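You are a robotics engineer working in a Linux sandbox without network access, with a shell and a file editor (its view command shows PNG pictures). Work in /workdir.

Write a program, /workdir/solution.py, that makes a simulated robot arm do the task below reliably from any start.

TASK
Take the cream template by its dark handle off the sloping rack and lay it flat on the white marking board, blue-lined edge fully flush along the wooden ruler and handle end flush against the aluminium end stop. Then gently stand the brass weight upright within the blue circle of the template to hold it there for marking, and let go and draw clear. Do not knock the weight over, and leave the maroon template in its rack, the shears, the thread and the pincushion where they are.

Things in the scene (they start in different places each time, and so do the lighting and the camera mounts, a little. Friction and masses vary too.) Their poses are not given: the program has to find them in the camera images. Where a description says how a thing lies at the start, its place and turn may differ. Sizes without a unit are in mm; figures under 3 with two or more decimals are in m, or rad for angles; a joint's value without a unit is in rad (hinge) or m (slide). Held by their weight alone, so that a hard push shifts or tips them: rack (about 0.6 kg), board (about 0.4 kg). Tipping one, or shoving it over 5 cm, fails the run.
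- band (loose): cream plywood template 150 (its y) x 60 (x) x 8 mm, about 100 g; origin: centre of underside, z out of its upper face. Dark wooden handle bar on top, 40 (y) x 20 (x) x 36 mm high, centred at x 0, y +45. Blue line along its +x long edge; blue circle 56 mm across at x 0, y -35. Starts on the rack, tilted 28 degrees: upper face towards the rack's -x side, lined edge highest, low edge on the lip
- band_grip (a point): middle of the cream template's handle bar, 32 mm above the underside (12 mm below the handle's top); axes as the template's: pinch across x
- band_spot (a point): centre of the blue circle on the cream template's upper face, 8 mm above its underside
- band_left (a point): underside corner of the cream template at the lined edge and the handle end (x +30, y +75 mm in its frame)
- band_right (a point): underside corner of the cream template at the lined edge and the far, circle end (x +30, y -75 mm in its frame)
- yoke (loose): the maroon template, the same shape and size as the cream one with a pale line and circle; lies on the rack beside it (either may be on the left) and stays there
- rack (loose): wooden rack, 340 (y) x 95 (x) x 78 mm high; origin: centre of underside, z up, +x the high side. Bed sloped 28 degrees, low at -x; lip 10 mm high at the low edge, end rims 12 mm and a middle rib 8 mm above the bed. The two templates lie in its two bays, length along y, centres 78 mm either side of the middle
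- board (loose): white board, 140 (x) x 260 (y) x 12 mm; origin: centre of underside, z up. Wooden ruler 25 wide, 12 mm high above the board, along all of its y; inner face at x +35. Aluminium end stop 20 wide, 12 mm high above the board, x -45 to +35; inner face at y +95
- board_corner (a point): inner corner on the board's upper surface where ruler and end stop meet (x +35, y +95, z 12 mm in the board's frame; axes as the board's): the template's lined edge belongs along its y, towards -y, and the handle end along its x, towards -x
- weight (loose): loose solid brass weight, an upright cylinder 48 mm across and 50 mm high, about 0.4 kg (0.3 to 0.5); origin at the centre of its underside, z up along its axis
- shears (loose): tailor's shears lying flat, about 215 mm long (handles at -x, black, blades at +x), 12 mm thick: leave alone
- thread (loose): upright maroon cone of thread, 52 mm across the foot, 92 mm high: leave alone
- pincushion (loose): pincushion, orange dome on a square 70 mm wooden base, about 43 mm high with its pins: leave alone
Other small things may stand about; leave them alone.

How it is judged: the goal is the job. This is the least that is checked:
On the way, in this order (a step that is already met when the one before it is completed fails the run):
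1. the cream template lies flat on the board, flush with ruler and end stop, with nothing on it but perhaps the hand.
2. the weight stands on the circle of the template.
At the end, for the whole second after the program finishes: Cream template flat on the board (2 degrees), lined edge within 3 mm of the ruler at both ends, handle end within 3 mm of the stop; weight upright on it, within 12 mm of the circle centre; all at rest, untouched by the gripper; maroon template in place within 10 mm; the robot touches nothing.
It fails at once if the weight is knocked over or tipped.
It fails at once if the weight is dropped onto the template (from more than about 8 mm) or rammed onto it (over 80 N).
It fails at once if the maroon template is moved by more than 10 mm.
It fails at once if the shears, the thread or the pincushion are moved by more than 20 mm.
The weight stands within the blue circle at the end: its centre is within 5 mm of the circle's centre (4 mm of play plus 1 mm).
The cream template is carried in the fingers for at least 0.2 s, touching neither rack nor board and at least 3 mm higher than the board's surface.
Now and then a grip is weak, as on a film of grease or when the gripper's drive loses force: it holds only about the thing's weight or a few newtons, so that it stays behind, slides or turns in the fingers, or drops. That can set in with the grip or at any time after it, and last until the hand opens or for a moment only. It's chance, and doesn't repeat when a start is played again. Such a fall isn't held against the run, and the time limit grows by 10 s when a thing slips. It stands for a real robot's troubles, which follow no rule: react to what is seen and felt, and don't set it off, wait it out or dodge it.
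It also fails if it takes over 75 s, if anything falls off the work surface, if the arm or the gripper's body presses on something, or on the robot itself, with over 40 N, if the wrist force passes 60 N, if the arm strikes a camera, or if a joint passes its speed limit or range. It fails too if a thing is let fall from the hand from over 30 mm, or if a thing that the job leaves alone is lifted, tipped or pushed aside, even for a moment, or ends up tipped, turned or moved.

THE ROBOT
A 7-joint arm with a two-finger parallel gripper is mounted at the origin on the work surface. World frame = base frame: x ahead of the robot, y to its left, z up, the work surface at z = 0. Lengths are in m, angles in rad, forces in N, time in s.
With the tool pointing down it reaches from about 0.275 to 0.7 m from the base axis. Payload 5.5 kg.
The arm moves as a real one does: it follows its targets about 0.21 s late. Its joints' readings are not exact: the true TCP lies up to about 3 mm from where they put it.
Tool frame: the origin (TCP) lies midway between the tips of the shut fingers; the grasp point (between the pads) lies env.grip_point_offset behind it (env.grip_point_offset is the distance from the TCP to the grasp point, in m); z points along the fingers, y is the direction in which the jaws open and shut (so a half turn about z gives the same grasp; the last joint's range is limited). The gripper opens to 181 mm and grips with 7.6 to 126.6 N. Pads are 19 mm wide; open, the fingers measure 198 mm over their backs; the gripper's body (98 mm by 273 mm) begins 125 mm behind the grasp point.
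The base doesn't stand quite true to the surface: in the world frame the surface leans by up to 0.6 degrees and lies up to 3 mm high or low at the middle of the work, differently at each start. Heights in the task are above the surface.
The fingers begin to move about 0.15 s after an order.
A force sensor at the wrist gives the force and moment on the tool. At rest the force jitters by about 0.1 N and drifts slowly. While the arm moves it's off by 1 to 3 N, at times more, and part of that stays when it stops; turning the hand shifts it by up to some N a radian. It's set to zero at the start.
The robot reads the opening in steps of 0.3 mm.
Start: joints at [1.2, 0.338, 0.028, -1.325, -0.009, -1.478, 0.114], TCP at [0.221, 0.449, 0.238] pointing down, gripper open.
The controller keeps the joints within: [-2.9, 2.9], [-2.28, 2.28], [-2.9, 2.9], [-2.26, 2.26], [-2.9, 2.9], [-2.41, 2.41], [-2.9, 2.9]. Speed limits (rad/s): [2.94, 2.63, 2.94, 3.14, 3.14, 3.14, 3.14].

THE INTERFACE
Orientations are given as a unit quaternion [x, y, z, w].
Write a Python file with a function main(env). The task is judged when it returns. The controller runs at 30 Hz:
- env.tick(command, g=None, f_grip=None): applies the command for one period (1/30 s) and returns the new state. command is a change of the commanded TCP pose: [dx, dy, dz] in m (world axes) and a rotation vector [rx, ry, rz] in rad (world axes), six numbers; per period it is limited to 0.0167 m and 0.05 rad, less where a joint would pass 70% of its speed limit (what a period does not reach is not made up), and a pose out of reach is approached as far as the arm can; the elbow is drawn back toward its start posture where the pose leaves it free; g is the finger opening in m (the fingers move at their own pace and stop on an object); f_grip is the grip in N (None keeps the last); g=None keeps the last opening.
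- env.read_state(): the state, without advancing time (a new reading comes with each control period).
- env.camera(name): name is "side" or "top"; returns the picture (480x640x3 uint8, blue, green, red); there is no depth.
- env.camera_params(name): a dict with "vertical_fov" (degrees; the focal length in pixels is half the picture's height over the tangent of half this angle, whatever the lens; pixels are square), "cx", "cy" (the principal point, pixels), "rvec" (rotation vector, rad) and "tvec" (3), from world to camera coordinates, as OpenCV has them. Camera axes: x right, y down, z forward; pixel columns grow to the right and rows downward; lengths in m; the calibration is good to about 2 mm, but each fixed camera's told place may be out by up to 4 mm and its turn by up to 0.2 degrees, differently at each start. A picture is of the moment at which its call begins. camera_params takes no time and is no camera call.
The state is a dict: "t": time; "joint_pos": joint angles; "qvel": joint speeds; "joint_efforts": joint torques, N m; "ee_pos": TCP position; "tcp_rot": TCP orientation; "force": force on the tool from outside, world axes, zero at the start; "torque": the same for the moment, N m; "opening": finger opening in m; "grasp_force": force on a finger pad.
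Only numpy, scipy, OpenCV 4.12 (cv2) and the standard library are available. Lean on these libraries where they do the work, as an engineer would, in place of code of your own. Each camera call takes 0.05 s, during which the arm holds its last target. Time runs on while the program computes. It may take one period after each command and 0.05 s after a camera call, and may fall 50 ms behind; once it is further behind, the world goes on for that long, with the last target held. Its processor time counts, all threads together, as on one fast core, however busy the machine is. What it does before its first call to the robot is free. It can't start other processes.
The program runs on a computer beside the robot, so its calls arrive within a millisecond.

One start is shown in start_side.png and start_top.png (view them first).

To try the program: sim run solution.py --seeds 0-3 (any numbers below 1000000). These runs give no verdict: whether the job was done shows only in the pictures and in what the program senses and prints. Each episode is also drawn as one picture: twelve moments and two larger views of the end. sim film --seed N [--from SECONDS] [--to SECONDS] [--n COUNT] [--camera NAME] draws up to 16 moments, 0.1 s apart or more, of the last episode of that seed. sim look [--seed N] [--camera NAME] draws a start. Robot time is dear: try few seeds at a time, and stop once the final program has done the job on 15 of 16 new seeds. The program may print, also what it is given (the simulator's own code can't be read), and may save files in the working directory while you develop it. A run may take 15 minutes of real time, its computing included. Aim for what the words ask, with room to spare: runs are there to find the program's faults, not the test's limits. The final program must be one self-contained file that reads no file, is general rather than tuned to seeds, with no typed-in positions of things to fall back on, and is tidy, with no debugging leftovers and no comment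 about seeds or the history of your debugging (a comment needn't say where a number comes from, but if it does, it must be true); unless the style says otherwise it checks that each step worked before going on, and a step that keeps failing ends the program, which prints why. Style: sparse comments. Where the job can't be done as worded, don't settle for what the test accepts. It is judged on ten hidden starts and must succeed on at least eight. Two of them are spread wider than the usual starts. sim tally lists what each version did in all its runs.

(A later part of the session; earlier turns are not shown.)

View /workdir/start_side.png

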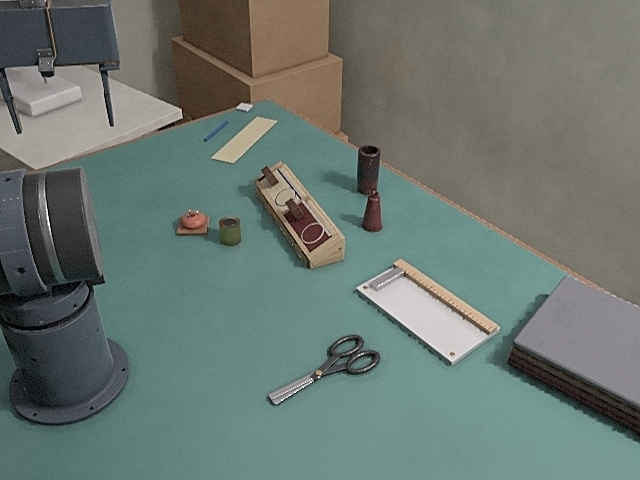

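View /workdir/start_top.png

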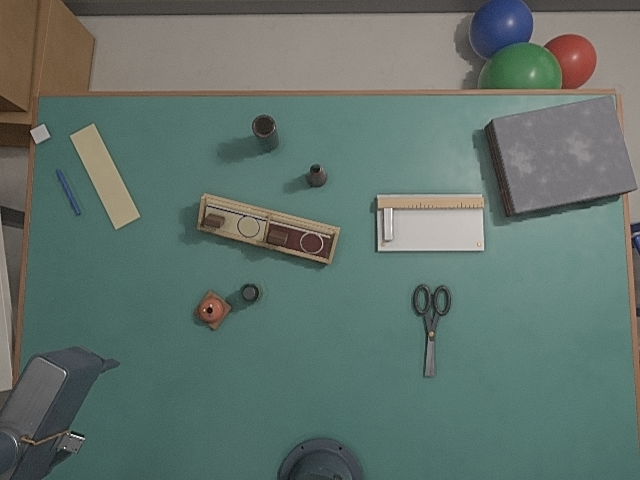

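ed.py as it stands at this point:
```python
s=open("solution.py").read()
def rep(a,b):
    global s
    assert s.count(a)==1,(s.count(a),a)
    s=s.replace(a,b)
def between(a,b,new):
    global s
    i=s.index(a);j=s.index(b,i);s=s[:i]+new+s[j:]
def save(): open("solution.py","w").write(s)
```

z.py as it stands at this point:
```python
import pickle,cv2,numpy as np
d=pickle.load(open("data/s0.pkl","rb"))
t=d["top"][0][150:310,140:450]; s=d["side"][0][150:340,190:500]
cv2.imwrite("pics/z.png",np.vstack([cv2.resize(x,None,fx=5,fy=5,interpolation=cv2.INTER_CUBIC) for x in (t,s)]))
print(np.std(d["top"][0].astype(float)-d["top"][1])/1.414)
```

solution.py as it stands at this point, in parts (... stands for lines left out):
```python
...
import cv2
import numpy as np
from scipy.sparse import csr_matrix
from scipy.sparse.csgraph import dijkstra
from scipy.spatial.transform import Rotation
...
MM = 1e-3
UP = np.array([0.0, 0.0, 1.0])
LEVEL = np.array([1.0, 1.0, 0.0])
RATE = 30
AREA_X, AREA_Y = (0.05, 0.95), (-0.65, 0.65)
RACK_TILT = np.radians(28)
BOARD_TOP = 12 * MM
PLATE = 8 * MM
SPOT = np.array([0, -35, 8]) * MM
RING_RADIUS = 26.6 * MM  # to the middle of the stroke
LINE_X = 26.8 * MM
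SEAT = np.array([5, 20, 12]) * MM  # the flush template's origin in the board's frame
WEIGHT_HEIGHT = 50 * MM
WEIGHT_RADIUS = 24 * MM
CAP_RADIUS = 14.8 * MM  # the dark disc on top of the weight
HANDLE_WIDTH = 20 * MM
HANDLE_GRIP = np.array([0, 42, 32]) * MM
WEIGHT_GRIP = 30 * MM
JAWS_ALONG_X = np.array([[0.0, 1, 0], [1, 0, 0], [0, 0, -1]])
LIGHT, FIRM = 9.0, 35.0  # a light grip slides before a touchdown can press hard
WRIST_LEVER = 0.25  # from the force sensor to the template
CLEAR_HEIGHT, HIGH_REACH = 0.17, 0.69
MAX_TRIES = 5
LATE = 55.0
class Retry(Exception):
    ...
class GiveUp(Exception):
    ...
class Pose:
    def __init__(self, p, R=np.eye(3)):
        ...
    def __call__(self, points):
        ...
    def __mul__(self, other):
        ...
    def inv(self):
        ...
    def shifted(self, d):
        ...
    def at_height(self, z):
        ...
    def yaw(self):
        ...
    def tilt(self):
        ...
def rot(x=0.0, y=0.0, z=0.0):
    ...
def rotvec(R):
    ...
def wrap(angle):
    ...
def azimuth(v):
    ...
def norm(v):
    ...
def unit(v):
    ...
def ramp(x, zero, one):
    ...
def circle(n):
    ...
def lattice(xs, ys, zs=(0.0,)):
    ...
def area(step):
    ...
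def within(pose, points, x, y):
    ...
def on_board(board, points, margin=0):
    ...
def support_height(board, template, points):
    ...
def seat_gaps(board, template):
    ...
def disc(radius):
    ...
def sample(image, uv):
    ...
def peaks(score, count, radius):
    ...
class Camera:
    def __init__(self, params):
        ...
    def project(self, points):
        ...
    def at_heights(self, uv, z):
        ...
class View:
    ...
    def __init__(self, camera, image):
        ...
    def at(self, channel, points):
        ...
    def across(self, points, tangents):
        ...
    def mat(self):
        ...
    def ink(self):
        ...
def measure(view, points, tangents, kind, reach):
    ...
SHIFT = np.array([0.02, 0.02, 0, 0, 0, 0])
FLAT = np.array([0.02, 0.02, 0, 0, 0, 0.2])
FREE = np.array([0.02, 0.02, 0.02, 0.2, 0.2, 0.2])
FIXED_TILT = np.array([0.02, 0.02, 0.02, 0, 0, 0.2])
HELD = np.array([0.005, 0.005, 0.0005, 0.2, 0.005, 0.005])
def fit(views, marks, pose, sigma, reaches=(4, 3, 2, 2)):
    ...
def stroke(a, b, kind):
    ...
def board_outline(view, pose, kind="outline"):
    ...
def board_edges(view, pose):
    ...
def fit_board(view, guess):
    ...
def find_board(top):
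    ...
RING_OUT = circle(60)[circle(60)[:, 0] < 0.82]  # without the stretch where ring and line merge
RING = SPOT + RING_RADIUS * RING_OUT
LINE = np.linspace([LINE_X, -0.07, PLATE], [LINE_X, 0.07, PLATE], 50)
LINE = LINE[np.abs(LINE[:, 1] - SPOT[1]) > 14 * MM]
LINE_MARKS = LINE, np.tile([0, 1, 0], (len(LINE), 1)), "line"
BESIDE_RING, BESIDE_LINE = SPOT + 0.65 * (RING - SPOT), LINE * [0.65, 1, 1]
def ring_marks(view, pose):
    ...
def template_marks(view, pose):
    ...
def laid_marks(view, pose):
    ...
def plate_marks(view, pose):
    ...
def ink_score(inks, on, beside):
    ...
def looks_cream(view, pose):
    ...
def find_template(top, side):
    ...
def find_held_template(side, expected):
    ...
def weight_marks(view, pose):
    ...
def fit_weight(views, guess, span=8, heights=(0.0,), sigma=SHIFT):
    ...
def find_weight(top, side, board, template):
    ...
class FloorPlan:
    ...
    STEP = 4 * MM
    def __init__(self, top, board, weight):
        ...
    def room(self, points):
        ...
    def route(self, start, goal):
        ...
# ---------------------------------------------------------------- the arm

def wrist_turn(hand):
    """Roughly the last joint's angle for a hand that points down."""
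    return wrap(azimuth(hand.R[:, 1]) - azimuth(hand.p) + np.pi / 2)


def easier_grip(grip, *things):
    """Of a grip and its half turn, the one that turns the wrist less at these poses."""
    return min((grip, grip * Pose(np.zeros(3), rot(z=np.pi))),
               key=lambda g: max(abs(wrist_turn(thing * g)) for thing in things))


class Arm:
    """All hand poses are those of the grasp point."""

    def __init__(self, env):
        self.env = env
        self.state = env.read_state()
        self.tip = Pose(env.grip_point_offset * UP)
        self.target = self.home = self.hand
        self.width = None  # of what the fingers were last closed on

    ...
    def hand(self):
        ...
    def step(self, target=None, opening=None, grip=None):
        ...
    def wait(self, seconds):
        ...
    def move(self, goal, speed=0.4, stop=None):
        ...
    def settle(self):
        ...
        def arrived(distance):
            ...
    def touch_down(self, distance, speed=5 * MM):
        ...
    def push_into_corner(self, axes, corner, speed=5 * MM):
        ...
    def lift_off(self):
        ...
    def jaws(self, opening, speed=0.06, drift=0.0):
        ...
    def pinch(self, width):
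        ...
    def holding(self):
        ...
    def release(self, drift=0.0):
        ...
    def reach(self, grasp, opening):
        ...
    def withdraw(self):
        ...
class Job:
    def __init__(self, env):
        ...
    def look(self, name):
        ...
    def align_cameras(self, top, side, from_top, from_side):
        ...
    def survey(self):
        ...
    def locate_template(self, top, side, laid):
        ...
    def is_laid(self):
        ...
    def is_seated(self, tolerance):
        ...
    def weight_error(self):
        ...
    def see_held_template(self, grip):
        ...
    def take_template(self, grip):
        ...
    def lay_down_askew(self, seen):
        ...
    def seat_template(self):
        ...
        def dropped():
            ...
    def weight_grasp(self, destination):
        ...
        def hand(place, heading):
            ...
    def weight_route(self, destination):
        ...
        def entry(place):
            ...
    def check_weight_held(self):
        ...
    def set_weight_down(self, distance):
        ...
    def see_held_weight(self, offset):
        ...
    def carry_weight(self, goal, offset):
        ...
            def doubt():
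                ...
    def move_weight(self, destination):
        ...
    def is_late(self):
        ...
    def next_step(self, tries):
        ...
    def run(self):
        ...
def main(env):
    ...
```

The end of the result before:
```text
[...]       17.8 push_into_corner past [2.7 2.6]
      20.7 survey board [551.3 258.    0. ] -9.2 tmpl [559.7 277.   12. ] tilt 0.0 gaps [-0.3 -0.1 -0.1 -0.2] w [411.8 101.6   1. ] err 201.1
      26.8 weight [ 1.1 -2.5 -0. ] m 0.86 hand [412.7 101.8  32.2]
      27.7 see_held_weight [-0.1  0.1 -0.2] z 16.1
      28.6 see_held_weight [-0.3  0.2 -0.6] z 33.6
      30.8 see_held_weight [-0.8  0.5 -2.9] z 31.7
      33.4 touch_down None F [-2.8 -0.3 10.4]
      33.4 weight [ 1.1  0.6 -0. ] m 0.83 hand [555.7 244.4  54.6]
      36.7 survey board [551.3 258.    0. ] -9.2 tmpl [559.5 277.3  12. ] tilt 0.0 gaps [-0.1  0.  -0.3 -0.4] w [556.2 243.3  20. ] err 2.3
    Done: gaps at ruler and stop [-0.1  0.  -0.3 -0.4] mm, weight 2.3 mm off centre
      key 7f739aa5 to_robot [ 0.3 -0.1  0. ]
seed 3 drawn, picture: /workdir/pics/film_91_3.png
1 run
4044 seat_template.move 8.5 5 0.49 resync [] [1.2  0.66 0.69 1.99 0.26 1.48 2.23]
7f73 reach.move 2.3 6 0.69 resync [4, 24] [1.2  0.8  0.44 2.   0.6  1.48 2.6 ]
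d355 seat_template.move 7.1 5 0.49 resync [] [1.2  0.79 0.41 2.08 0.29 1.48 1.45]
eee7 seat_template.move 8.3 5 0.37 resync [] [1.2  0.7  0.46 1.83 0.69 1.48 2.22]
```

```bash
cd /workdir && sim tally | tail -3; cat > t17.py <<'EOF'
import pickle,glob,numpy as np
from solution import *
np.set_printoptions(precision=2,suppress=True,linewidth=220)
for f in sorted(glob.glob("data/run_*.pkl")+glob.glob("old/run_*.pkl")):
    log=pickle.load(open(f,"rb"))["log"]
    q=np.array([s["joint_pos"] for _,s,_,_ in log])
    for k in 6,3:
      i=np.abs(q[:,k]).argmax();s=log[i][1]
      h=Pose(s["ee_pos"],Rotation.from_quat(s["tcp_rot"]).as_matrix())
      print(f[-12:-8],k,log[i][0],round(s["t"],1),q[i],"wt %.2f"%wrist_turn(h),h.p,h.R[:,2])
EOF
python3 t17.py
```

View /workdir/pics/film_91_3.png

```text
version 18, f_d.py: 1 runs, on seeds 12; peak wrist force 16 N, highest fall 8 mm, largest shift of a thing to be left alone 0 mm
version 19, dbg.py: 4 runs, on seeds 3,37,42,53; peak wrist force 20 N, highest fall 0 mm, largest shift of a thing to be left alone 1 mm
The program as it stands hasn't run.
4044 6 seat_template.move 7.9 [ 0.91  0.56 -0.5  -1.8  -0.05 -0.43  2.23] wt -1.92 [0.6  0.16 0.1 ] [ 0.47 -0.04 -0.88]
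4044 3 carry_weight.move 28.9 [ 0.23  0.34 -0.19 -1.99  0.09 -0.83 -0.81] wt 0.87 [ 0.38 -0.03  0.04] [-0.  0. -1.]
7f73 6 pinch.jaws 6.3 [-0.11  0.36 -0.09 -1.94  0.6  -0.49 -2.6 ] wt 2.00 [ 0.57 -0.03  0.06] [ 0.44  0.16 -0.88]
7f73 3 reach.move 2.2 [ 0.73  0.06 -0.43 -2.   -0.01 -0.72 -1.45] wt 1.61 [0.46 0.07 0.17] [ 0.36  0.08 -0.93]
d355 6 seat_template.move 7.3 [ 0.21  0.48 -0.15 -1.4   0.05 -1.19 -1.45] wt 1.51 [ 0.56 -0.    0.15] [ 0.08 -0.01 -1.  ]
d355 3 reach.move 3.8 [ 0.47  0.3  -0.32 -2.08 -0.06 -0.3  -1.27] wt 1.52 [0.56 0.   0.09] [ 0.47 -0.03 -0.88]
eee7 6 withdraw.move 19.3 [ 0.65  0.62  0.09 -1.22 -0.06 -1.31  2.22] wt -2.09 [0.5  0.34 0.12] [ 0. -0. -1.]
eee7 3 carry_weight.move 29.4 [ 0.26  0.44 -0.1  -1.83  0.06 -0.87 -0.92] wt 0.99 [0.44 0.03 0.03] [ 0.  0. -1.]
0486 6 take_template.lift_off 8.0 [-0.26  0.39 -0.18 -1.99  0.29 -0.29 -1.85] wt 1.66 [ 0.52 -0.27  0.06] [ 0.44 -0.18 -0.88]
0486 3 reach.move 2.4 [ 0.83 -0.   -0.61 -2.08 -0.27 -0.78 -0.78] wt 1.32 [ 0.42 -0.06  0.17] [ 0.33 -0.12 -0.94]
05c6 6 seat_template.settle 8.3 [ 0.24  0.8   0.09 -0.77 -0.07 -1.56 -1.45] wt 1.56 [0.66 0.13 0.16] [ 0.01  0.   -1.  ]
05c6 3 reach.move 3.7 [ 0.84  0.25 -0.54 -2.25 -0.3  -0.24 -0.87] wt 1.43 [0.49 0.03 0.1 ] [ 0.47 -0.04 -0.88]
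14fe 6 seat_template.move 17.7 [ 0.1   0.45 -0.27 -1.46  0.11 -1.21 -1.49] wt 1.51 [ 0.5  -0.1   0.16] [ 0.04 -0.02 -1.  ]
14fe 3 pinch.jaws 4.6 [ 0.35  0.32 -0.39 -2.19  0.05 -0.18 -1.38] wt 1.53 [ 0.51 -0.1   0.07] [ 0.46 -0.11 -0.88]
43dc 6 pinch.jaws 4.8 [-0.17  0.46 -0.09 -1.82  0.38 -0.42 -2.13] wt 1.81 [ 0.62 -0.15  0.06] [ 0.47  0.   -0.88]
43dc 3 reach.move 2.3 [ 0.63  0.13 -0.4  -1.93 -0.09 -0.75 -1.16] wt 1.43 [0.49 0.02 0.17] [ 0.35 -0.03 -0.94]
48ad 6 withdraw.move 18.7 [ 0.35  0.71  0.14 -1.06 -0.1  -1.37  1.94] wt -1.80 [0.61 0.21 0.11] [ 0. -0. -1.]
48ad 3 seat_template.move 7.9 [-0.46  0.38 -0.17 -1.83  0.49 -0.54  0.81] wt -1.24 [ 0.52 -0.31  0.1 ] [ 0.46 -0.1  -0.88]
4e71 6 pinch.jaws 7.5 [-0.28  0.35 -0.12 -2.    0.48 -0.36 -2.24] wt 1.81 [ 0.54 -0.21  0.06] [ 0.47 -0.06 -0.88]
4e71 3 reach.move 2.4 [ 0.82  0.   -0.59 -2.08 -0.2  -0.73 -1.02] wt 1.45 [ 0.43 -0.03  0.17] [ 0.35 -0.05 -0.93]
6c02 6 settle.move 8.6 [-0.26  0.61  0.06 -1.13 -0.03 -1.4  -1.61] wt 1.72 [ 0.58 -0.19  0.16] [ 0.01 -0.   -1.  ]
6c02 3 pinch.jaws 4.2 [ 0.98  0.44 -0.46 -2.16 -0.61 -0.48  0.19] wt 0.84 [0.48 0.04 0.06] [ 0.38 -0.28 -0.88]
73f3 6 seat_template.lift_off 14.9 [-0.18  0.76  0.12 -1.22 -0.09 -1.17 -1.79] wt 1.93 [ 0.62 -0.12  0.03] [-0.  0. -1.]
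73f3 3 carry_weight.move 28.4 [ 0.19  0.29 -0.26 -2.01  0.09 -0.85 -0.82] wt 0.88 [ 0.36 -0.06  0.05] [ 0. -0. -1.]
74cf 6 seat_template.lift_off 38.8 [-0.33  0.68  0.06 -1.38 -0.04 -1.09 -1.63] wt 1.75 [ 0.55 -0.22  0.03] [-0.  0. -1.]
74cf 3 settle.wait 2.7 [ 0.86  0.36 -0.26 -1.85 -0.37 -0.58 -0.64] wt 1.19 [0.58 0.22 0.15] [ 0.47 -0.01 -0.88]
7f28 6 seat_template.move 7.5 [ 1.11  0.53 -0.45 -1.8  -0.01 -0.42  2.08] wt -1.83 [0.54 0.32 0.1 ] [ 0.45  0.13 -0.88]
7f28 3 take_template.wait 7.3 [ 1.11  0.53 -0.45 -1.8  -0.01 -0.41  2.08] wt -1.83 [0.54 0.32 0.1 ] [ 0.45  0.13 -0.88]
7f73 6 pinch.jaws 6.3 [-0.11  0.36 -0.09 -1.94  0.6  -0.49 -2.6 ] wt 2.00 [ 0.57 -0.03  0.06] [ 0.44  0.16 -0.88]
7f73 3 reach.move 2.2 [ 0.73  0.06 -0.43 -2.   -0.01 -0.72 -1.45] wt 1.61 [0.46 0.07 0.17] [ 0.36  0.08 -0.93]
adcd 6 reach.move 4.1 [ 1.26  0.22 -0.57 -2.04 -0.01 -0.44  1.85] wt -1.63 [0.45 0.26 0.15] [ 0.42  0.21 -0.88]
adcd 3 reach.move 5.0 [ 1.02  0.38 -0.38 -2.06  0.1  -0.26  1.71] wt -1.62 [0.49 0.28 0.07] [ 0.42  0.21 -0.88]
aeab 6 seat_template.move 7.5 [ 1.    0.55 -0.4  -1.75  0.01 -0.44  2.  ] wt -1.80 [0.58 0.31 0.1 ] [ 0.45  0.12 -0.89]
aeab 3 reach.move 24.9 [ 0.56  0.12 -0.04 -1.77  0.   -1.25 -0.39] wt 0.53 [0.36 0.15 0.19] [ 0.01  0.   -1.  ]
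d853 6 seat_template.move 7.4 [ 0.03  0.56 -0.07 -1.23  0.03 -1.32 -1.28] wt 1.35 [ 0.58 -0.06  0.16] [ 0.03 -0.01 -1.  ]
d853 3 reach.move 3.9 [ 0.45  0.37 -0.38 -2.01 -0.22 -0.35 -0.92] wt 1.35 [ 0.57 -0.07  0.1 ] [ 0.44 -0.15 -0.88]
df89 6 seat_template.move 7.5 [ 0.05  0.59 -0.01 -1.17 -0.01 -1.36 -1.09] wt 1.19 [ 0.6  -0.03  0.16] [ 0.02 -0.01 -1.  ]
df89 3 reach.move 3.8 [ 0.57  0.44 -0.39 -1.95 -0.35 -0.43 -0.6 ] wt 1.20 [ 0.59 -0.04  0.1 ] [ 0.42 -0.21 -0.88]
e61f 6 seat_template.move 7.8 [-0.12  0.59 -0.03 -1.18  0.   -1.35 -1.12] wt 1.21 [ 0.58 -0.14  0.16] [ 0.02 -0.02 -1.  ]
e61f 3 reach.move 4.2 [ 0.37  0.47 -0.4  -1.94 -0.29 -0.37 -0.69] wt 1.22 [ 0.58 -0.14  0.09] [ 0.39 -0.26 -0.88]
f0bc 6 seat_template.move 8.0 [-0.03  0.5   0.06 -1.3  -0.05 -1.33 -1.4 ] wt 1.53 [ 0.56 -0.06  0.16] [ 0.01 -0.02 -1.  ]
f0bc 3 tt.move 6.6 [ 0.78  0.72 -0.34 -1.83 -0.78 -0.87 -0.17] wt 1.56 [ 0.57 -0.07  0.1 ] [ 0.29 -0.65 -0.7 ]
fc57 6 seat_template.move 9.0 [-0.24  0.73  0.15 -0.9  -0.1  -1.52 -1.91] wt 2.04 [ 0.63 -0.17  0.16] [ 0.  0. -1.]
fc57 3 reach.move 3.4 [ 1.09  0.43 -0.37 -2.06 -0.57 -0.42 -0.18] wt 1.05 [0.51 0.22 0.08] [ 0.47 -0.05 -0.88]
```

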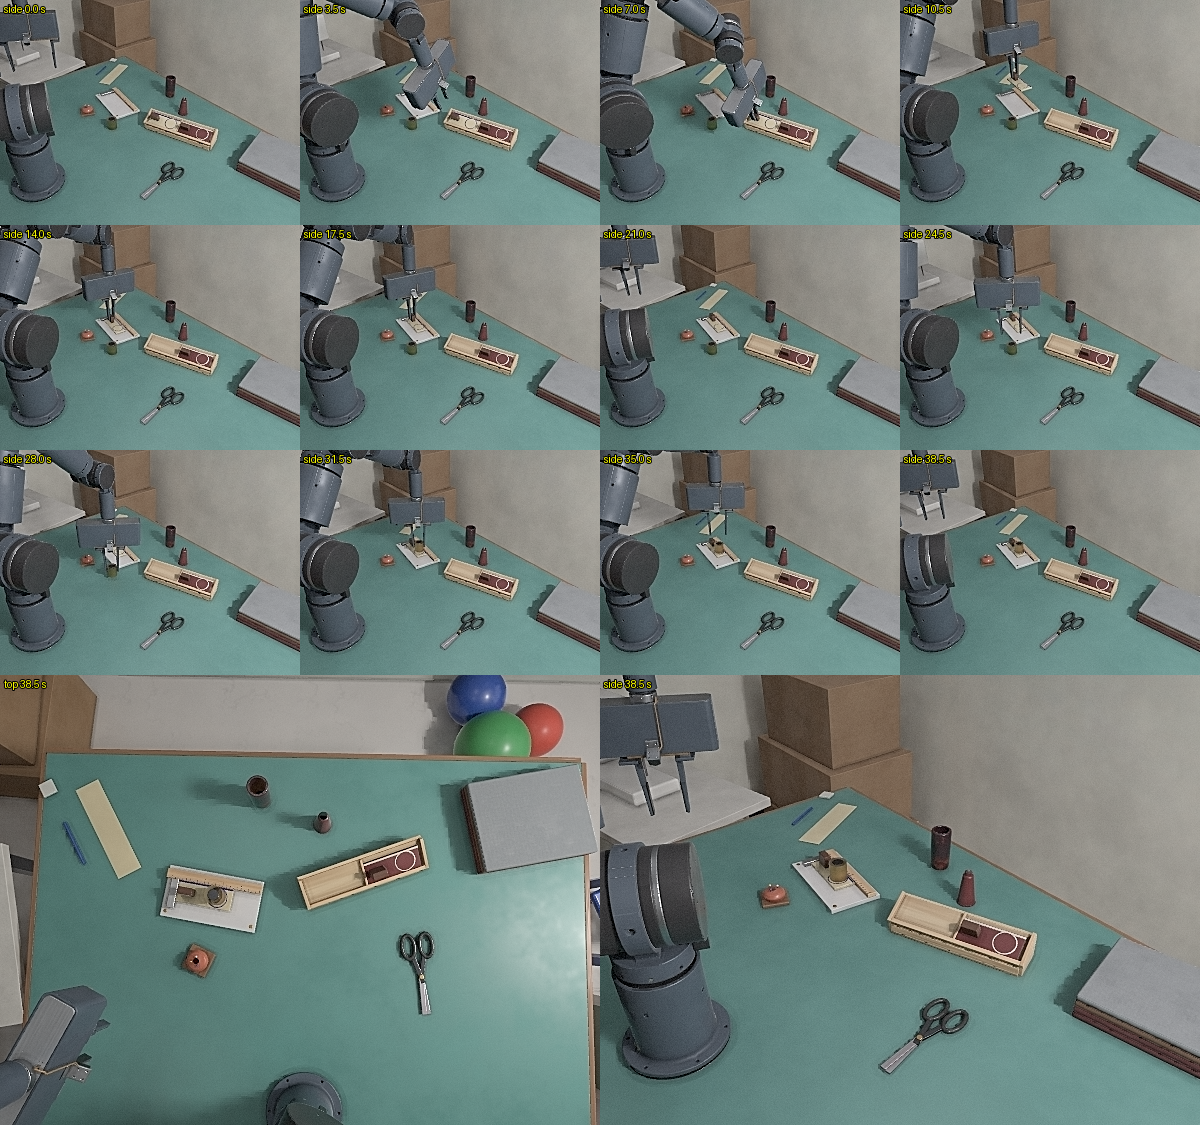

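```bash
cd /workdir && cat > e21.py <<'EOF'
from ed import *
import ed
between('def easier_grip','class Arm:','''def easier_grip(grip, *things):
    """Of a grip and its half turn, the one that turns the wrist less at these poses.
    A hand that leans sideways turns the last joint further."""
    def turn(hand):
        return abs(wrist_turn(hand) + 3 * hand.R[:, 2] @ np.cross(UP, unit(hand.p * LEVEL)))

    return min((grip, grip * Pose(np.zeros(3), rot(z=np.pi))),
               key=lambda g: max(turn(thing * g) for thing in things))


''')
ed.save()
EOF
python3 e21.py; python3 t6.py | awk '{print $1,$(NF-2),$(NF-1),$NF}' | tr '\n' ';'; awk 'length>120' solution.py; for s in 100 101 102 103; do sim run solution.py --seeds $s > o$s.txt 2>&1 & done; wait; for s in 100 101 102 103; do cat o$s.txt; done; sim tally | tail -2
```

```text
0 [ 77. 105.];1 0.60 [104. 56.];2 0.62 [69. 99.];3 [ -65. -128.];4 0.64 [88. 64.];5 [ 75. 110.];6 0.56 [89. 49.];7 0.58 [78. 63.];8 [ 60. 116.];9 0.64 [98. 71.];10 0.62 [95. 62.];11 0.63 [48. 98.];12 0.57 [70. 51.];13 0.54 [104. 56.];14 0.62 [88. 67.];15 [ 64. 105.];16 [ -82. -100.];17 0.55 [64. 98.];18 0.56 [78. 96.];19 [ -76. -120.];20 0.63 [79. 74.];21 0.59 [-88. -94.];22 [ -81. -105.];23 0.63 [51. 99.];24 0.61 [90. 64.];25 [ 76. 107.];26 [ 70. 104.];27 0.62 [69. 55.];28 [ -67. -123.];29 0.67 [82. 96.];30 0.63 [82. 92.];31 0.63 [105. 52.];32 [ -75. -119.];33 [ 81. 101.];34 0.69 [-82. -69.];35 0.69 [82. 88.];36 [ 66. 120.];37 0.60 [87. 45.];38 0.62 [87. 60.];39 0.58 [101. 49.];40 0.55 [96. 54.];41 [ 70. 107.];42 [ 70. 111.];43 0.62 [65. 99.];44 0.56 [74. 89.];45 0.59 [84. 54.];46 0.72 [-95. -68.];47 [ 37. 109.];48 0.61 [53. 93.];49 [ -73. -115.];50 0.73 [-93. -70.];51 [ -71. -103.];52 0.60 [-96. -68.];53 [ -57. -120.];54 0.66 [-78. -67.];55 0.56 [84. 78.];56 0.59 [99. 48.];57 [ -74. -128.];58 0.60 [90. 46.];59 0.70 [82. 99.];seed 100: ran (39.33 s, 1.25 s of it while the program computed)
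  peaks (forces smoothed over 0.04 s; joint_speed as a share of its limit): {'wrist_N': 15.79, 'joint_speed': 0.51}
  printed:
    Done: gaps at ruler and stop [-0.8 -0.4  0.2  0.1] mm, weight 0.3 mm off centre
seed 100 drawn, picture: /workdir/pics/film_97_100.png
1 run
seed 101: ran (43.48 s, 1.27 s of it while the program computed)
  peaks (forces smoothed over 0.04 s; joint_speed as a share of its limit): {'wrist_N': 22.91, 'joint_speed': 0.46}
  printed:
    Done: gaps at ruler and stop [-0.   0.1  0.2  0.2] mm, weight 0.8 mm off centre
seed 101 drawn, picture: /workdir/pics/film_95_101.png
1 run
seed 102: ran (39.12 s, 1.28 s of it while the program computed)
  peaks (forces smoothed over 0.04 s; joint_speed as a share of its limit): {'wrist_N': 18.39, 'joint_speed': 0.68}
  printed:
    Done: gaps at ruler and stop [-0.5 -0.5  0.1  0.2] mm, weight 0.6 mm off centre
seed 102 drawn, picture: /workdir/pics/film_96_102.png
1 run
seed 103: ran (37.29 s, 1.24 s of it while the program computed)
  peaks (forces smoothed over 0.04 s; joint_speed as a share of its limit): {'wrist_N': 18.18, 'joint_speed': 0.67}
  printed:
    Done: gaps at ruler and stop [-0.2 -0.6 -0.2 -0.1] mm, weight 0.7 mm off centre
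seed 103 drawn, picture: /workdir/pics/film_98_103.png
1 run
version 19, dbg.py: 4 runs, on seeds 3,37,42,53; peak wrist force 20 N, highest fall 0 mm, largest shift of a thing to be left alone 1 mm
version 20, solution.py as it stands: 4 runs, on seeds 100-103; peak wrist force 23 N, highest fall 0 mm, largest shift of a thing to be left alone 2 mm
```

```bash
cd /workdir && cat > t18.py <<'EOF'
import pickle,glob,numpy as np,cv2
out=[]
for f in sorted(glob.glob("old/run_*.pkl")+glob.glob("data/run_*.pkl")):
    d=pickle.load(open(f,"rb"));T=[p[3] for p in d["pics"] if p[0]=="top"]
    if len(T)<2: continue
    x=np.clip(128+3*(T[-1].astype(int)-T[0]),0,255).astype(np.uint8)[110:370,130:520].copy()
    cv2.putText(x,f[-12:-8],(3,18),0,.6,(255,0,0),2);out.append(x)
while len(out)%4: out.append(out[0]*0)
cv2.imwrite("pics/z.png",np.vstack([np.hstack(out[i:i+4]) for i in range(0,len(out),4)]))
EOF
python3 t18.py
```

View /workdir/pics/z.png

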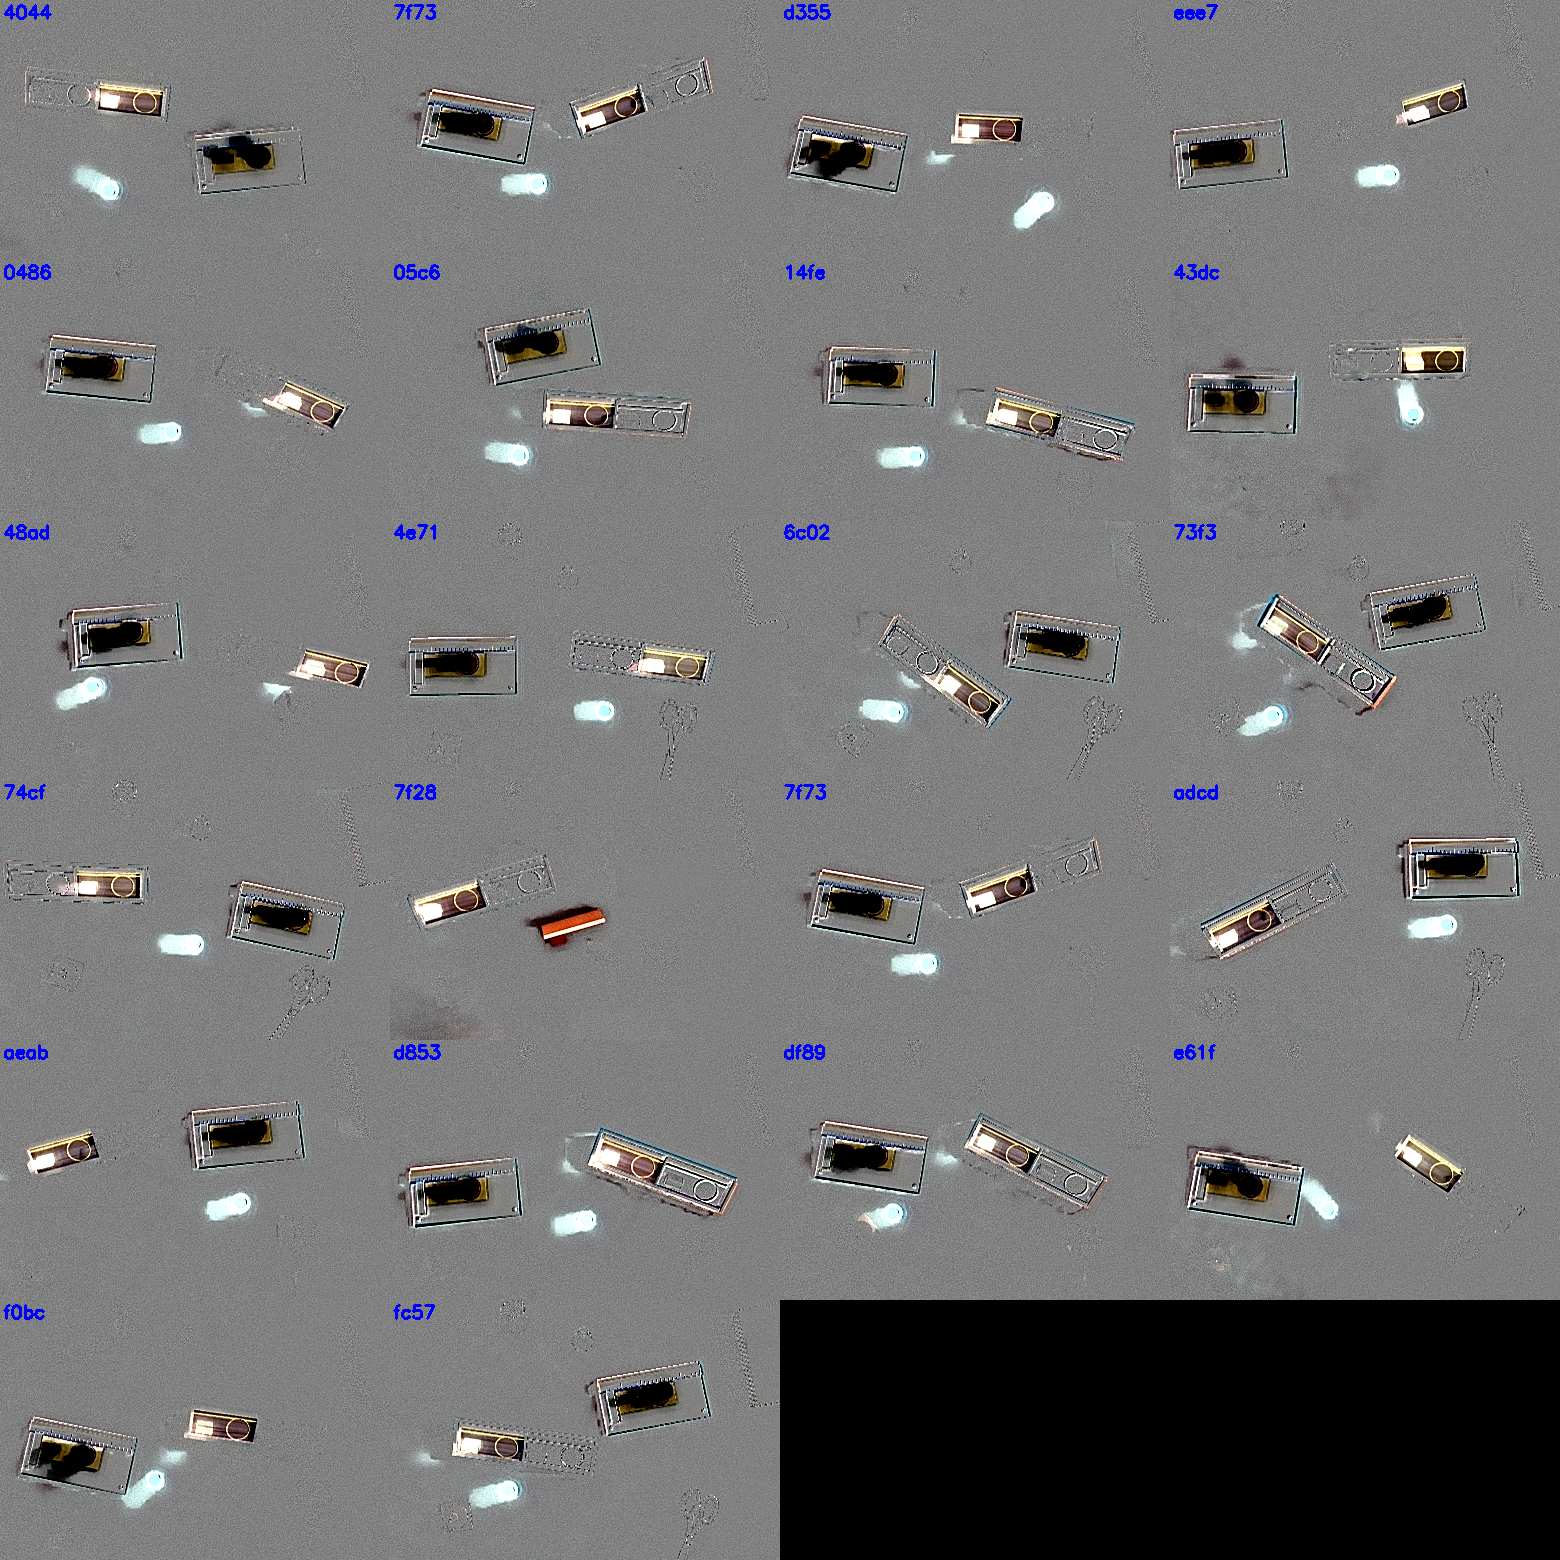

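```bash
cd /workdir && cat > t19.py <<'EOF'
import pickle,glob,sys,numpy as np
from solution import *
np.set_printoptions(precision=1,suppress=True,linewidth=220)
for k in sys.argv[1:]:
    f=(glob.glob("data/run_%s*"%k)+glob.glob("old/run_%s*"%k))[0]
    log=pickle.load(open(f,"rb"))["log"]
    i0=next(i for i,l in enumerate(log) if l[0]=="pinch.jaws");i1=next(i for i,l in enumerate(log) if l[0]=="take_template.wait")
    s0=log[i0][1];z=Rotation.from_quat(s0["tcp_rot"]).as_matrix()[:,2];x=unit(z*LEVEL);A=np.array([x,np.cross(UP,x),UP])
    print(k)
    F0=log[i0-30][1]["force"]
    for i in range(i0-24,i1,2):
        t,s,tg,_=log[i]
        print("  %5.2f %-24s"%(s["t"],t),A@(s["ee_pos"]-s0["ee_pos"])*1e3,"tg",A@(tg-s0["ee_pos"])*1e3,"F",A@(s["force"]-F0),"op %.1f g %.1f"%(s["opening"]*1e3,s["grasp_force"]))
EOF
python3 t19.py 7f73 d853 73f3
```

```text
7f73
   5.51 reach.move               [-23.7   0.   43.9] tg [-12.6  -0.5  28.4] F [-0.9  0.7 -0.8] op 54.1 g 0.0
   5.58 reach.move               [-20.2   0.1  37. ] tg [-8.9 -0.5 21.5] F [-0.1  0.4  0.8] op 54.1 g 0.0
   5.64 reach.move               [-16.6   0.   30.2] tg [-5.2 -0.5 14.6] F [-0.7  0.3  0.8] op 54.1 g 0.0
   5.71 reach.move               [-12.9   0.   23.6] tg [-2.2 -0.5  8.8] F [-0.9  2.4  2.3] op 54.1 g 0.0
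   5.78 reach.move               [-9.5  0.2 17. ] tg [ 0.1 -0.5  4.6] F [-0.1  0.   0.4] op 54.1 g 0.0
   5.84 reach.move               [-6.6  0.4 10.9] tg [ 1.5 -0.5  1.9] F [-1.3  0.7 -0. ] op 54.1 g 0.0
   5.91 settle.wait              [-4.4  0.5  6. ] tg [ 2.1 -0.5  0.7] F [-1.5  1.8 -0.3] op 54.1 g 0.0
   5.97 settle.wait              [-2.8  0.6  2.6] tg [ 2.1 -0.5  0.7] F [ 0.2  1.3 -0.2] op 54.1 g 0.0
   6.04 settle.wait              [-1.7  0.4  0.8] tg [ 2.1 -0.5  0.7] F [-0.9  0.7  0.4] op 54.1 g 0.0
   6.11 settle.wait              [-1.   0.2  0.2] tg [ 2.1 -0.5  0.7] F [-0.4  0.9  0.6] op 54.1 g 0.0
   6.17 settle.wait              [-0.5 -0.1  0.2] tg [ 2.1 -0.5  0.7] F [-0.8  0.8  0.5] op 54.1 g 0.0
   6.24 reach.settle             [-0.2 -0.1  0.1] tg [ 2.1 -0.5  0.7] F [-0.8  1.2  0.7] op 54.1 g 0.0
   6.31 pinch.jaws               [0. 0. 0.] tg [ 2.1 -0.5  0.7] F [-0.6  1.2  0.6] op 54.1 g 0.0
   6.38 pinch.jaws               [ 0.1  0.2 -0.1] tg [ 2.1 -0.5  0.7] F [-0.6  1.1  0.3] op 54.1 g 0.0
   6.44 pinch.jaws               [ 0.2  0.3 -0.3] tg [ 2.1 -0.5  0.7] F [-0.5  0.9  0.4] op 54.1 g 0.0
   6.51 pinch.jaws               [ 0.3  0.5 -0.4] tg [ 2.1 -0.5  0.7] F [-0.6  0.9  0.8] op 52.4 g 0.0
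   6.58 pinch.jaws               [ 0.3  0.6 -0.5] tg [ 2.1 -0.5  0.7] F [-0.6  1.1  0.7] op 49.0 g 0.0
   6.64 pinch.jaws               [ 0.4  0.7 -0.7] tg [ 2.1 -0.5  0.7] F [-0.4  1.3  0.8] op 45.2 g 0.0
   6.71 pinch.jaws               [ 0.3  0.8 -0.8] tg [ 2.1 -0.5  0.7] F [-0.5  1.3  0.5] op 41.1 g 0.0
   6.78 pinch.jaws               [ 0.1  0.6 -1. ] tg [ 2.1 -0.5  0.7] F [-0.3  1.1  0.7] op 37.4 g 0.0
   6.84 pinch.jaws               [-0.1  0.5 -1.2] tg [ 2.1 -0.5  0.7] F [-0.7  1.   0.3] op 33.3 g 0.0
   6.91 pinch.jaws               [-0.2  0.5 -1.4] tg [ 2.1 -0.5  0.7] F [-0.5  0.9  0.6] op 29.6 g 0.0
   6.97 jaws.wait                [-0.3  0.4 -1.5] tg [ 2.1 -0.5  0.7] F [-0.6  1.1  0.4] op 25.5 g 0.0
   7.04 jaws.wait                [-0.4  0.4 -1.7] tg [ 2.1 -0.5  0.7] F [-1.5  1.2  0.4] op 21.8 g 0.3
   7.11 jaws.wait                [-0.5  0.5 -1.8] tg [ 2.1 -0.5  0.7] F [-2.8  1.4  7.2] op 20.1 g 9.0
   7.17 jaws.wait                [-0.5  0.5 -1.8] tg [ 2.1 -0.5  0.7] F [-5.6  3.4 13.1] op 20.1 g 9.1
   7.24 take_template.lift_off   [-0.5  0.5 -1.9] tg [ 2.1 -0.5  0.7] F [-6.2  3.5 16.6] op 20.1 g 9.1
   7.31 take_template.lift_off   [-0.5  0.4 -1.9] tg [ 2.1 -0.5  3.5] F [-5.2  3.5 14.6] op 20.1 g 9.1
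   7.38 take_template.lift_off   [-0.7  0.1 -1.7] tg [ 2.1 -0.5  4.1] F [-0.5  2.4 -0.4] op 20.1 g 9.0
   7.44 take_template.lift_off   [-0.8 -0.5 -1.1] tg [ 2.1 -0.5  4.7] F [-1.2  2.8 -1.1] op 20.1 g 9.0
   7.51 take_template.move       [-0.7 -1.   0. ] tg [ 2.1 -0.5  5. ] F [ 0.2  1.4 -1.4] op 19.7 g 34.9
   7.58 take_template.move       [-0.9 -0.8  1. ] tg [ 1.6 -0.5  6.1] F [-0.4  0.8 -1.2] op 19.7 g 34.9
   7.64 take_template.move       [-1.3 -0.3  2. ] tg [ 0.5 -0.5  8.6] F [-0.7  0.6 -0.9] op 19.7 g 34.9
   7.71 take_template.move       [-1.8  0.4  3.2] tg [-1.3 -0.5 12.5] F [-0.5  0.5 -1.2] op 19.7 g 34.9
   7.78 take_template.move       [-2.6  1.6  5.1] tg [-3.7 -0.5 17.9] F [-1.   0.2 -1.7] op 19.7 g 34.9
   7.84 take_template.move       [-4.3  2.4  8.2] tg [-6.2 -0.5 23.3] F [-1.2  0.2 -1.3] op 19.7 g 34.9
   7.91 take_template.move       [-6.9  2.2 12.4] tg [-8.  -0.5 27.2] F [-1.3  1.2 -0.7] op 19.7 g 34.9
   7.97 take_template.move       [-9.5  1.6 17.2] tg [-9.1 -0.5 29.7] F [-1.8  1.6 -1.3] op 19.7 g 34.9
d853
   3.75 reach.move               [-26.5  -1.5  51.5] tg [-17.5  -1.9  34.4] F [ 0.1 -1.3  0.5] op 54.1 g 0.0
   3.82 reach.move               [-23.   -1.8  44.5] tg [-13.9  -1.9  27.5] F [ 0.2 -0.7 -0.4] op 54.1 g 0.0
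   3.88 reach.move               [-19.6  -1.9  37.6] tg [-10.2  -1.9  20.6] F [-0.1 -1.5  0.8] op 54.1 g 0.0
   3.95 reach.move               [-16.4  -2.2  30.6] tg [-6.5 -2.  13.7] F [ 1.1 -2.6  0.3] op 54.1 g 0.0
   4.02 reach.move               [-13.4  -2.5  23.3] tg [-3.5 -2.   7.9] F [ 1.4 -0.8 -0.5] op 54.1 g 0.0
   4.08 reach.move               [-11.   -3.1  16.1] tg [-1.2 -2.   3.7] F [ 0.4 -1.  -1.4] op 54.1 g 0.0
   4.15 reach.move               [-9.3 -3.8  9.2] tg [ 0.2 -2.   1. ] F [ 0.1 -3.  -0.6] op 54.1 g 0.0
   4.22 settle.wait              [-7.8 -4.4  3.8] tg [ 0.8 -2.  -0.1] F [ 0.7 -2.7 -1.4] op 54.1 g 0.0
   4.28 settle.wait              [-5.2 -4.1  1.1] tg [ 0.8 -2.  -0.1] F [ 1.  -1.4 -1.2] op 54.1 g 0.0
   4.35 settle.wait              [-2.8 -3.1  0.2] tg [ 0.8 -2.  -0.1] F [ 0.8 -1.3 -0.5] op 54.1 g 0.0
   4.42 settle.wait              [-1.4 -1.8 -0. ] tg [ 0.8 -2.  -0.1] F [ 1.6 -1.6 -0.2] op 54.1 g 0.0
   4.48 settle.wait              [-0.5 -0.8  0. ] tg [ 0.8 -2.  -0.1] F [ 1.  -0.9 -0.9] op 54.1 g 0.0
   4.55 pinch.jaws               [0. 0. 0.] tg [ 0.8 -2.  -0.1] F [ 0.8 -0.9 -0.2] op 54.1 g 0.0
   4.62 pinch.jaws               [ 0.4  0.1 -0.1] tg [ 0.8 -2.  -0.1] F [ 0.4 -1.  -0.7] op 54.1 g 0.0
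   4.68 pinch.jaws               [ 0.8 -0.8  0.1] tg [ 0.8 -2.  -0.1] F [ 1.  -1.  -0.6] op 54.1 g 0.0
   4.75 pinch.jaws               [ 1.1 -1.7  0.3] tg [ 0.8 -2.  -0.1] F [ 0.6 -1.1 -0.4] op 52.4 g 0.0
   4.82 pinch.jaws               [ 1.3 -2.   0.4] tg [ 0.8 -2.  -0.1] F [ 0.4 -1.3 -0.1] op 49.0 g 0.0
   4.88 pinch.jaws               [ 1.4 -1.8  0.5] tg [ 0.8 -2.  -0.1] F [ 0.6 -1.3 -0.2] op 45.2 g 0.0
   4.95 pinch.jaws               [ 1.5 -1.4  0.5] tg [ 0.8 -2.  -0.1] F [ 0.8 -1.2 -0.3] op 41.5 g 0.0
   5.02 pinch.jaws               [ 1.6 -1.1  0.6] tg [ 0.8 -2.  -0.1] F [ 0.6 -1.1 -0. ] op 37.7 g 0.0
   5.08 pinch.jaws               [ 1.7 -1.   0.7] tg [ 0.8 -2.  -0.1] F [ 0.6 -1.  -0.1] op 34.0 g 0.0
   5.15 pinch.jaws               [ 1.9 -0.9  0.8] tg [ 0.8 -2.  -0.1] F [ 0.8 -1.4 -0.3] op 30.3 g 0.0
   5.22 pinch.jaws               [ 2.  -0.8  0.9] tg [ 0.8 -2.  -0.1] F [ 0.6 -1.4 -0.2] op 26.2 g 0.0
   5.28 jaws.wait                [ 1.7 -1.   0.7] tg [ 0.8 -2.  -0.1] F [-0.3 -0.7 -0.7] op 22.4 g 0.4
   5.35 jaws.wait                [ 1.4 -1.2  0.5] tg [ 0.8 -2.  -0.1] F [ 0.4 -1.3 -0.1] op 20.1 g 7.9
   5.42 jaws.wait                [ 1.4 -1.3  0.5] tg [ 0.8 -2.  -0.1] F [ 0.3 -0.1 -0.2] op 20.1 g 7.9
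   5.48 jaws.wait                [ 1.3 -1.3  0.5] tg [ 0.8 -2.  -0.1] F [ 0.4  0.1 -0.6] op 20.1 g 7.9
   5.55 seat_template.take_template [ 1.3 -1.3  0.5] tg [ 0.8 -2.  -0.1] F [0.7 0.3 0. ] op 19.7 g 44.7
   5.62 take_template.move       [ 1.2 -1.4  0.5] tg [ 0.7 -2.   0.2] F [ 0.8  0.4 -0.3] op 19.7 g 44.7
   5.68 take_template.move       [ 1.1 -1.4  0.5] tg [-0.  -2.   2.1] F [ 1.5  0.7 -1.2] op 19.7 g 44.7
   5.75 take_template.move       [ 0.5 -1.6  0.6] tg [-1.3 -2.   5.4] F [ 1.5  1.2 -1.1] op 19.7 g 44.7
   5.82 take_template.move       [-0.7 -2.2  0.7] tg [-3.2 -2.  10.2] F [ 2.4 -0.2 -1.5] op 19.7 g 44.7
   5.88 take_template.move       [-2.5 -3.   1.9] tg [-5.7 -2.  16.5] F [ 2.4  0.3 -1.8] op 19.7 g 44.7
   5.95 take_template.move       [-4.5 -3.3  5.6] tg [-7.8 -2.  22.1] F [-0.2 -0.1 -3.1] op 19.7 g 44.7
   6.02 take_template.move       [-6.1 -3.2 11.5] tg [-9.4 -1.9 26.2] F [ 0.6 -1.5 -1.3] op 19.7 g 44.8
   6.08 take_template.move       [-7.1 -2.6 18.2] tg [-10.4  -1.9  28.8] F [ 1.  -2.  -1.4] op 19.7 g 44.8
73f3
   3.28 reach.move               [-27.4  -0.1  50.2] tg [-17.9  -0.8  33.3] F [1.2 1.2 0.7] op 54.1 g 0.0
   3.35 reach.move               [-24.2   0.1  43.1] tg [-14.2  -0.8  26.4] F [2.  1.7 0.5] op 54.1 g 0.0
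   3.42 reach.move               [-21.    0.4  36.1] tg [-10.5  -0.8  19.5] F [1.7 0.3 0.4] op 54.1 g 0.0
   3.48 reach.move               [-17.9   0.8  29.1] tg [-6.9 -0.8 12.6] F [ 1.1 -0.9  0.2] op 54.1 g 0.0
   3.55 reach.move               [-14.8   1.2  22.1] tg [-3.8 -0.8  6.9] F [1.  0.  0.4] op 54.1 g 0.0
   3.62 reach.move               [-11.1   0.9  15.7] tg [-1.6 -0.8  2.6] F [1.  1.4 0.1] op 54.1 g 0.0
   3.68 reach.move               [-7.3  0.1 10.1] tg [-0.1 -0.8 -0.1] F [1.6 0.4 1. ] op 54.1 g 0.0
   3.75 settle.wait              [-4.1 -0.7  5.7] tg [ 0.5 -0.8 -1.2] F [ 1.5  0.1 -1.1] op 54.1 g 0.0
   3.82 settle.wait              [-2.  -1.1  2.5] tg [ 0.5 -0.8 -1.2] F [1.4 0.7 0.1] op 54.1 g 0.0
   3.88 settle.wait              [-0.9 -1.   0.7] tg [ 0.5 -0.8 -1.2] F [ 1.1  0.6 -0.8] op 54.1 g 0.0
   3.95 settle.wait              [-0.4 -0.6  0. ] tg [ 0.5 -0.8 -1.2] F [ 1.   0.5 -0.5] op 54.1 g 0.0
   4.02 settle.wait              [-0.1 -0.2 -0. ] tg [ 0.5 -0.8 -1.2] F [ 1.1  0.5 -0.3] op 54.1 g 0.0
   4.08 pinch.jaws               [0. 0. 0.] tg [ 0.5 -0.8 -1.2] F [ 0.9  0.4 -0.3] op 54.1 g 0.0
   4.15 pinch.jaws               [0.1 0.1 0. ] tg [ 0.5 -0.8 -1.2] F [ 1.   0.4 -0.1] op 54.1 g 0.0
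   4.22 pinch.jaws               [0.2 0.1 0. ] tg [ 0.5 -0.8 -1.2] F [ 0.9  0.2 -0.1] op 54.1 g 0.0
   4.28 pinch.jaws               [ 0.3 -0.1 -0.2] tg [ 0.5 -0.8 -1.2] F [ 0.6  0.1 -0.1] op 52.4 g 0.0
   4.35 pinch.jaws               [ 0.4 -0.3 -0.5] tg [ 0.5 -0.8 -1.2] F [ 1.1  0.1 -0.2] op 49.0 g 0.0
   4.42 pinch.jaws               [ 0.4 -0.4 -0.7] tg [ 0.5 -0.8 -1.2] F [ 1.   0.3 -0.2] op 45.2 g 0.0
   4.48 pinch.jaws               [ 0.5 -0.5 -0.7] tg [ 0.5 -0.8 -1.2] F [ 1.   0.5 -0.2] op 41.5 g 0.0
   4.55 pinch.jaws               [ 0.5 -0.5 -0.7] tg [ 0.5 -0.8 -1.2] F [1.  0.5 0.1] op 37.7 g 0.0
   4.62 pinch.jaws               [ 0.6 -0.5 -0.7] tg [ 0.5 -0.8 -1.2] F [ 0.9  0.3 -0.2] op 34.0 g 0.0
   4.68 pinch.jaws               [ 0.6 -0.5 -0.7] tg [ 0.5 -0.8 -1.2] F [0.9 0.4 0.1] op 30.3 g 0.0
   4.75 pinch.jaws               [ 0.7 -0.6 -0.7] tg [ 0.5 -0.8 -1.2] F [ 0.9  0.5 -0.1] op 26.2 g 0.0
   4.82 jaws.wait                [ 0.7 -0.6 -0.7] tg [ 0.5 -0.8 -1.2] F [ 0.1  0.3 -0.2] op 22.4 g 0.4
   4.88 jaws.wait                [ 0.7 -0.6 -0.7] tg [ 0.5 -0.8 -1.2] F [0.3 0.4 0. ] op 20.1 g 7.9
   4.95 jaws.wait                [ 0.7 -0.5 -0.6] tg [ 0.5 -0.8 -1.2] F [0.3 0.3 0.1] op 20.1 g 7.9
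   5.02 jaws.wait                [ 0.7 -0.6 -0.7] tg [ 0.5 -0.8 -1.2] F [0.3 0.3 0.1] op 20.1 g 7.9
   5.08 seat_template.take_template [ 0.7 -0.6 -0.6] tg [ 0.5 -0.8 -1.2] F [0.2 0.6 0.1] op 19.7 g 29.8
   5.15 take_template.move       [ 0.7 -0.6 -0.7] tg [ 0.3 -0.8 -0.8] F [0.2 0.5 0.2] op 19.7 g 29.8
   5.22 take_template.move       [ 0.7 -0.6 -0.7] tg [-0.4 -0.8  1. ] F [0.2 0.4 0.1] op 19.7 g 29.8
   5.28 take_template.move       [ 0.7 -0.5 -0.6] tg [-1.7 -0.8  4.4] F [0.3 0.5 0.2] op 19.7 g 29.8
   5.35 take_template.move       [ 0.7 -0.9 -0.6] tg [-3.6 -0.8  9.2] F [-0.2  1.9 -0.7] op 19.7 g 29.8
   5.42 take_template.move       [ 0.7 -3.6  0.4] tg [-6.  -0.8 15.5] F [ 1.9  4.4 -2.4] op 19.7 g 29.8
   5.48 take_template.move       [-0.3 -6.7  3.7] tg [-8.2 -0.8 21. ] F [ 2.1  2.8 -3.4] op 19.7 g 29.8
   5.55 take_template.move       [-2.1 -8.2  9.1] tg [-9.8 -0.8 25.1] F [ 1.1 -0.5 -2.4] op 19.7 g 29.8
   5.62 take_template.move       [-3.7 -6.8 16.3] tg [-10.8  -0.8  27.7] F [ 1.5  0.8 -0.8] op 19.7 g 29.8
```

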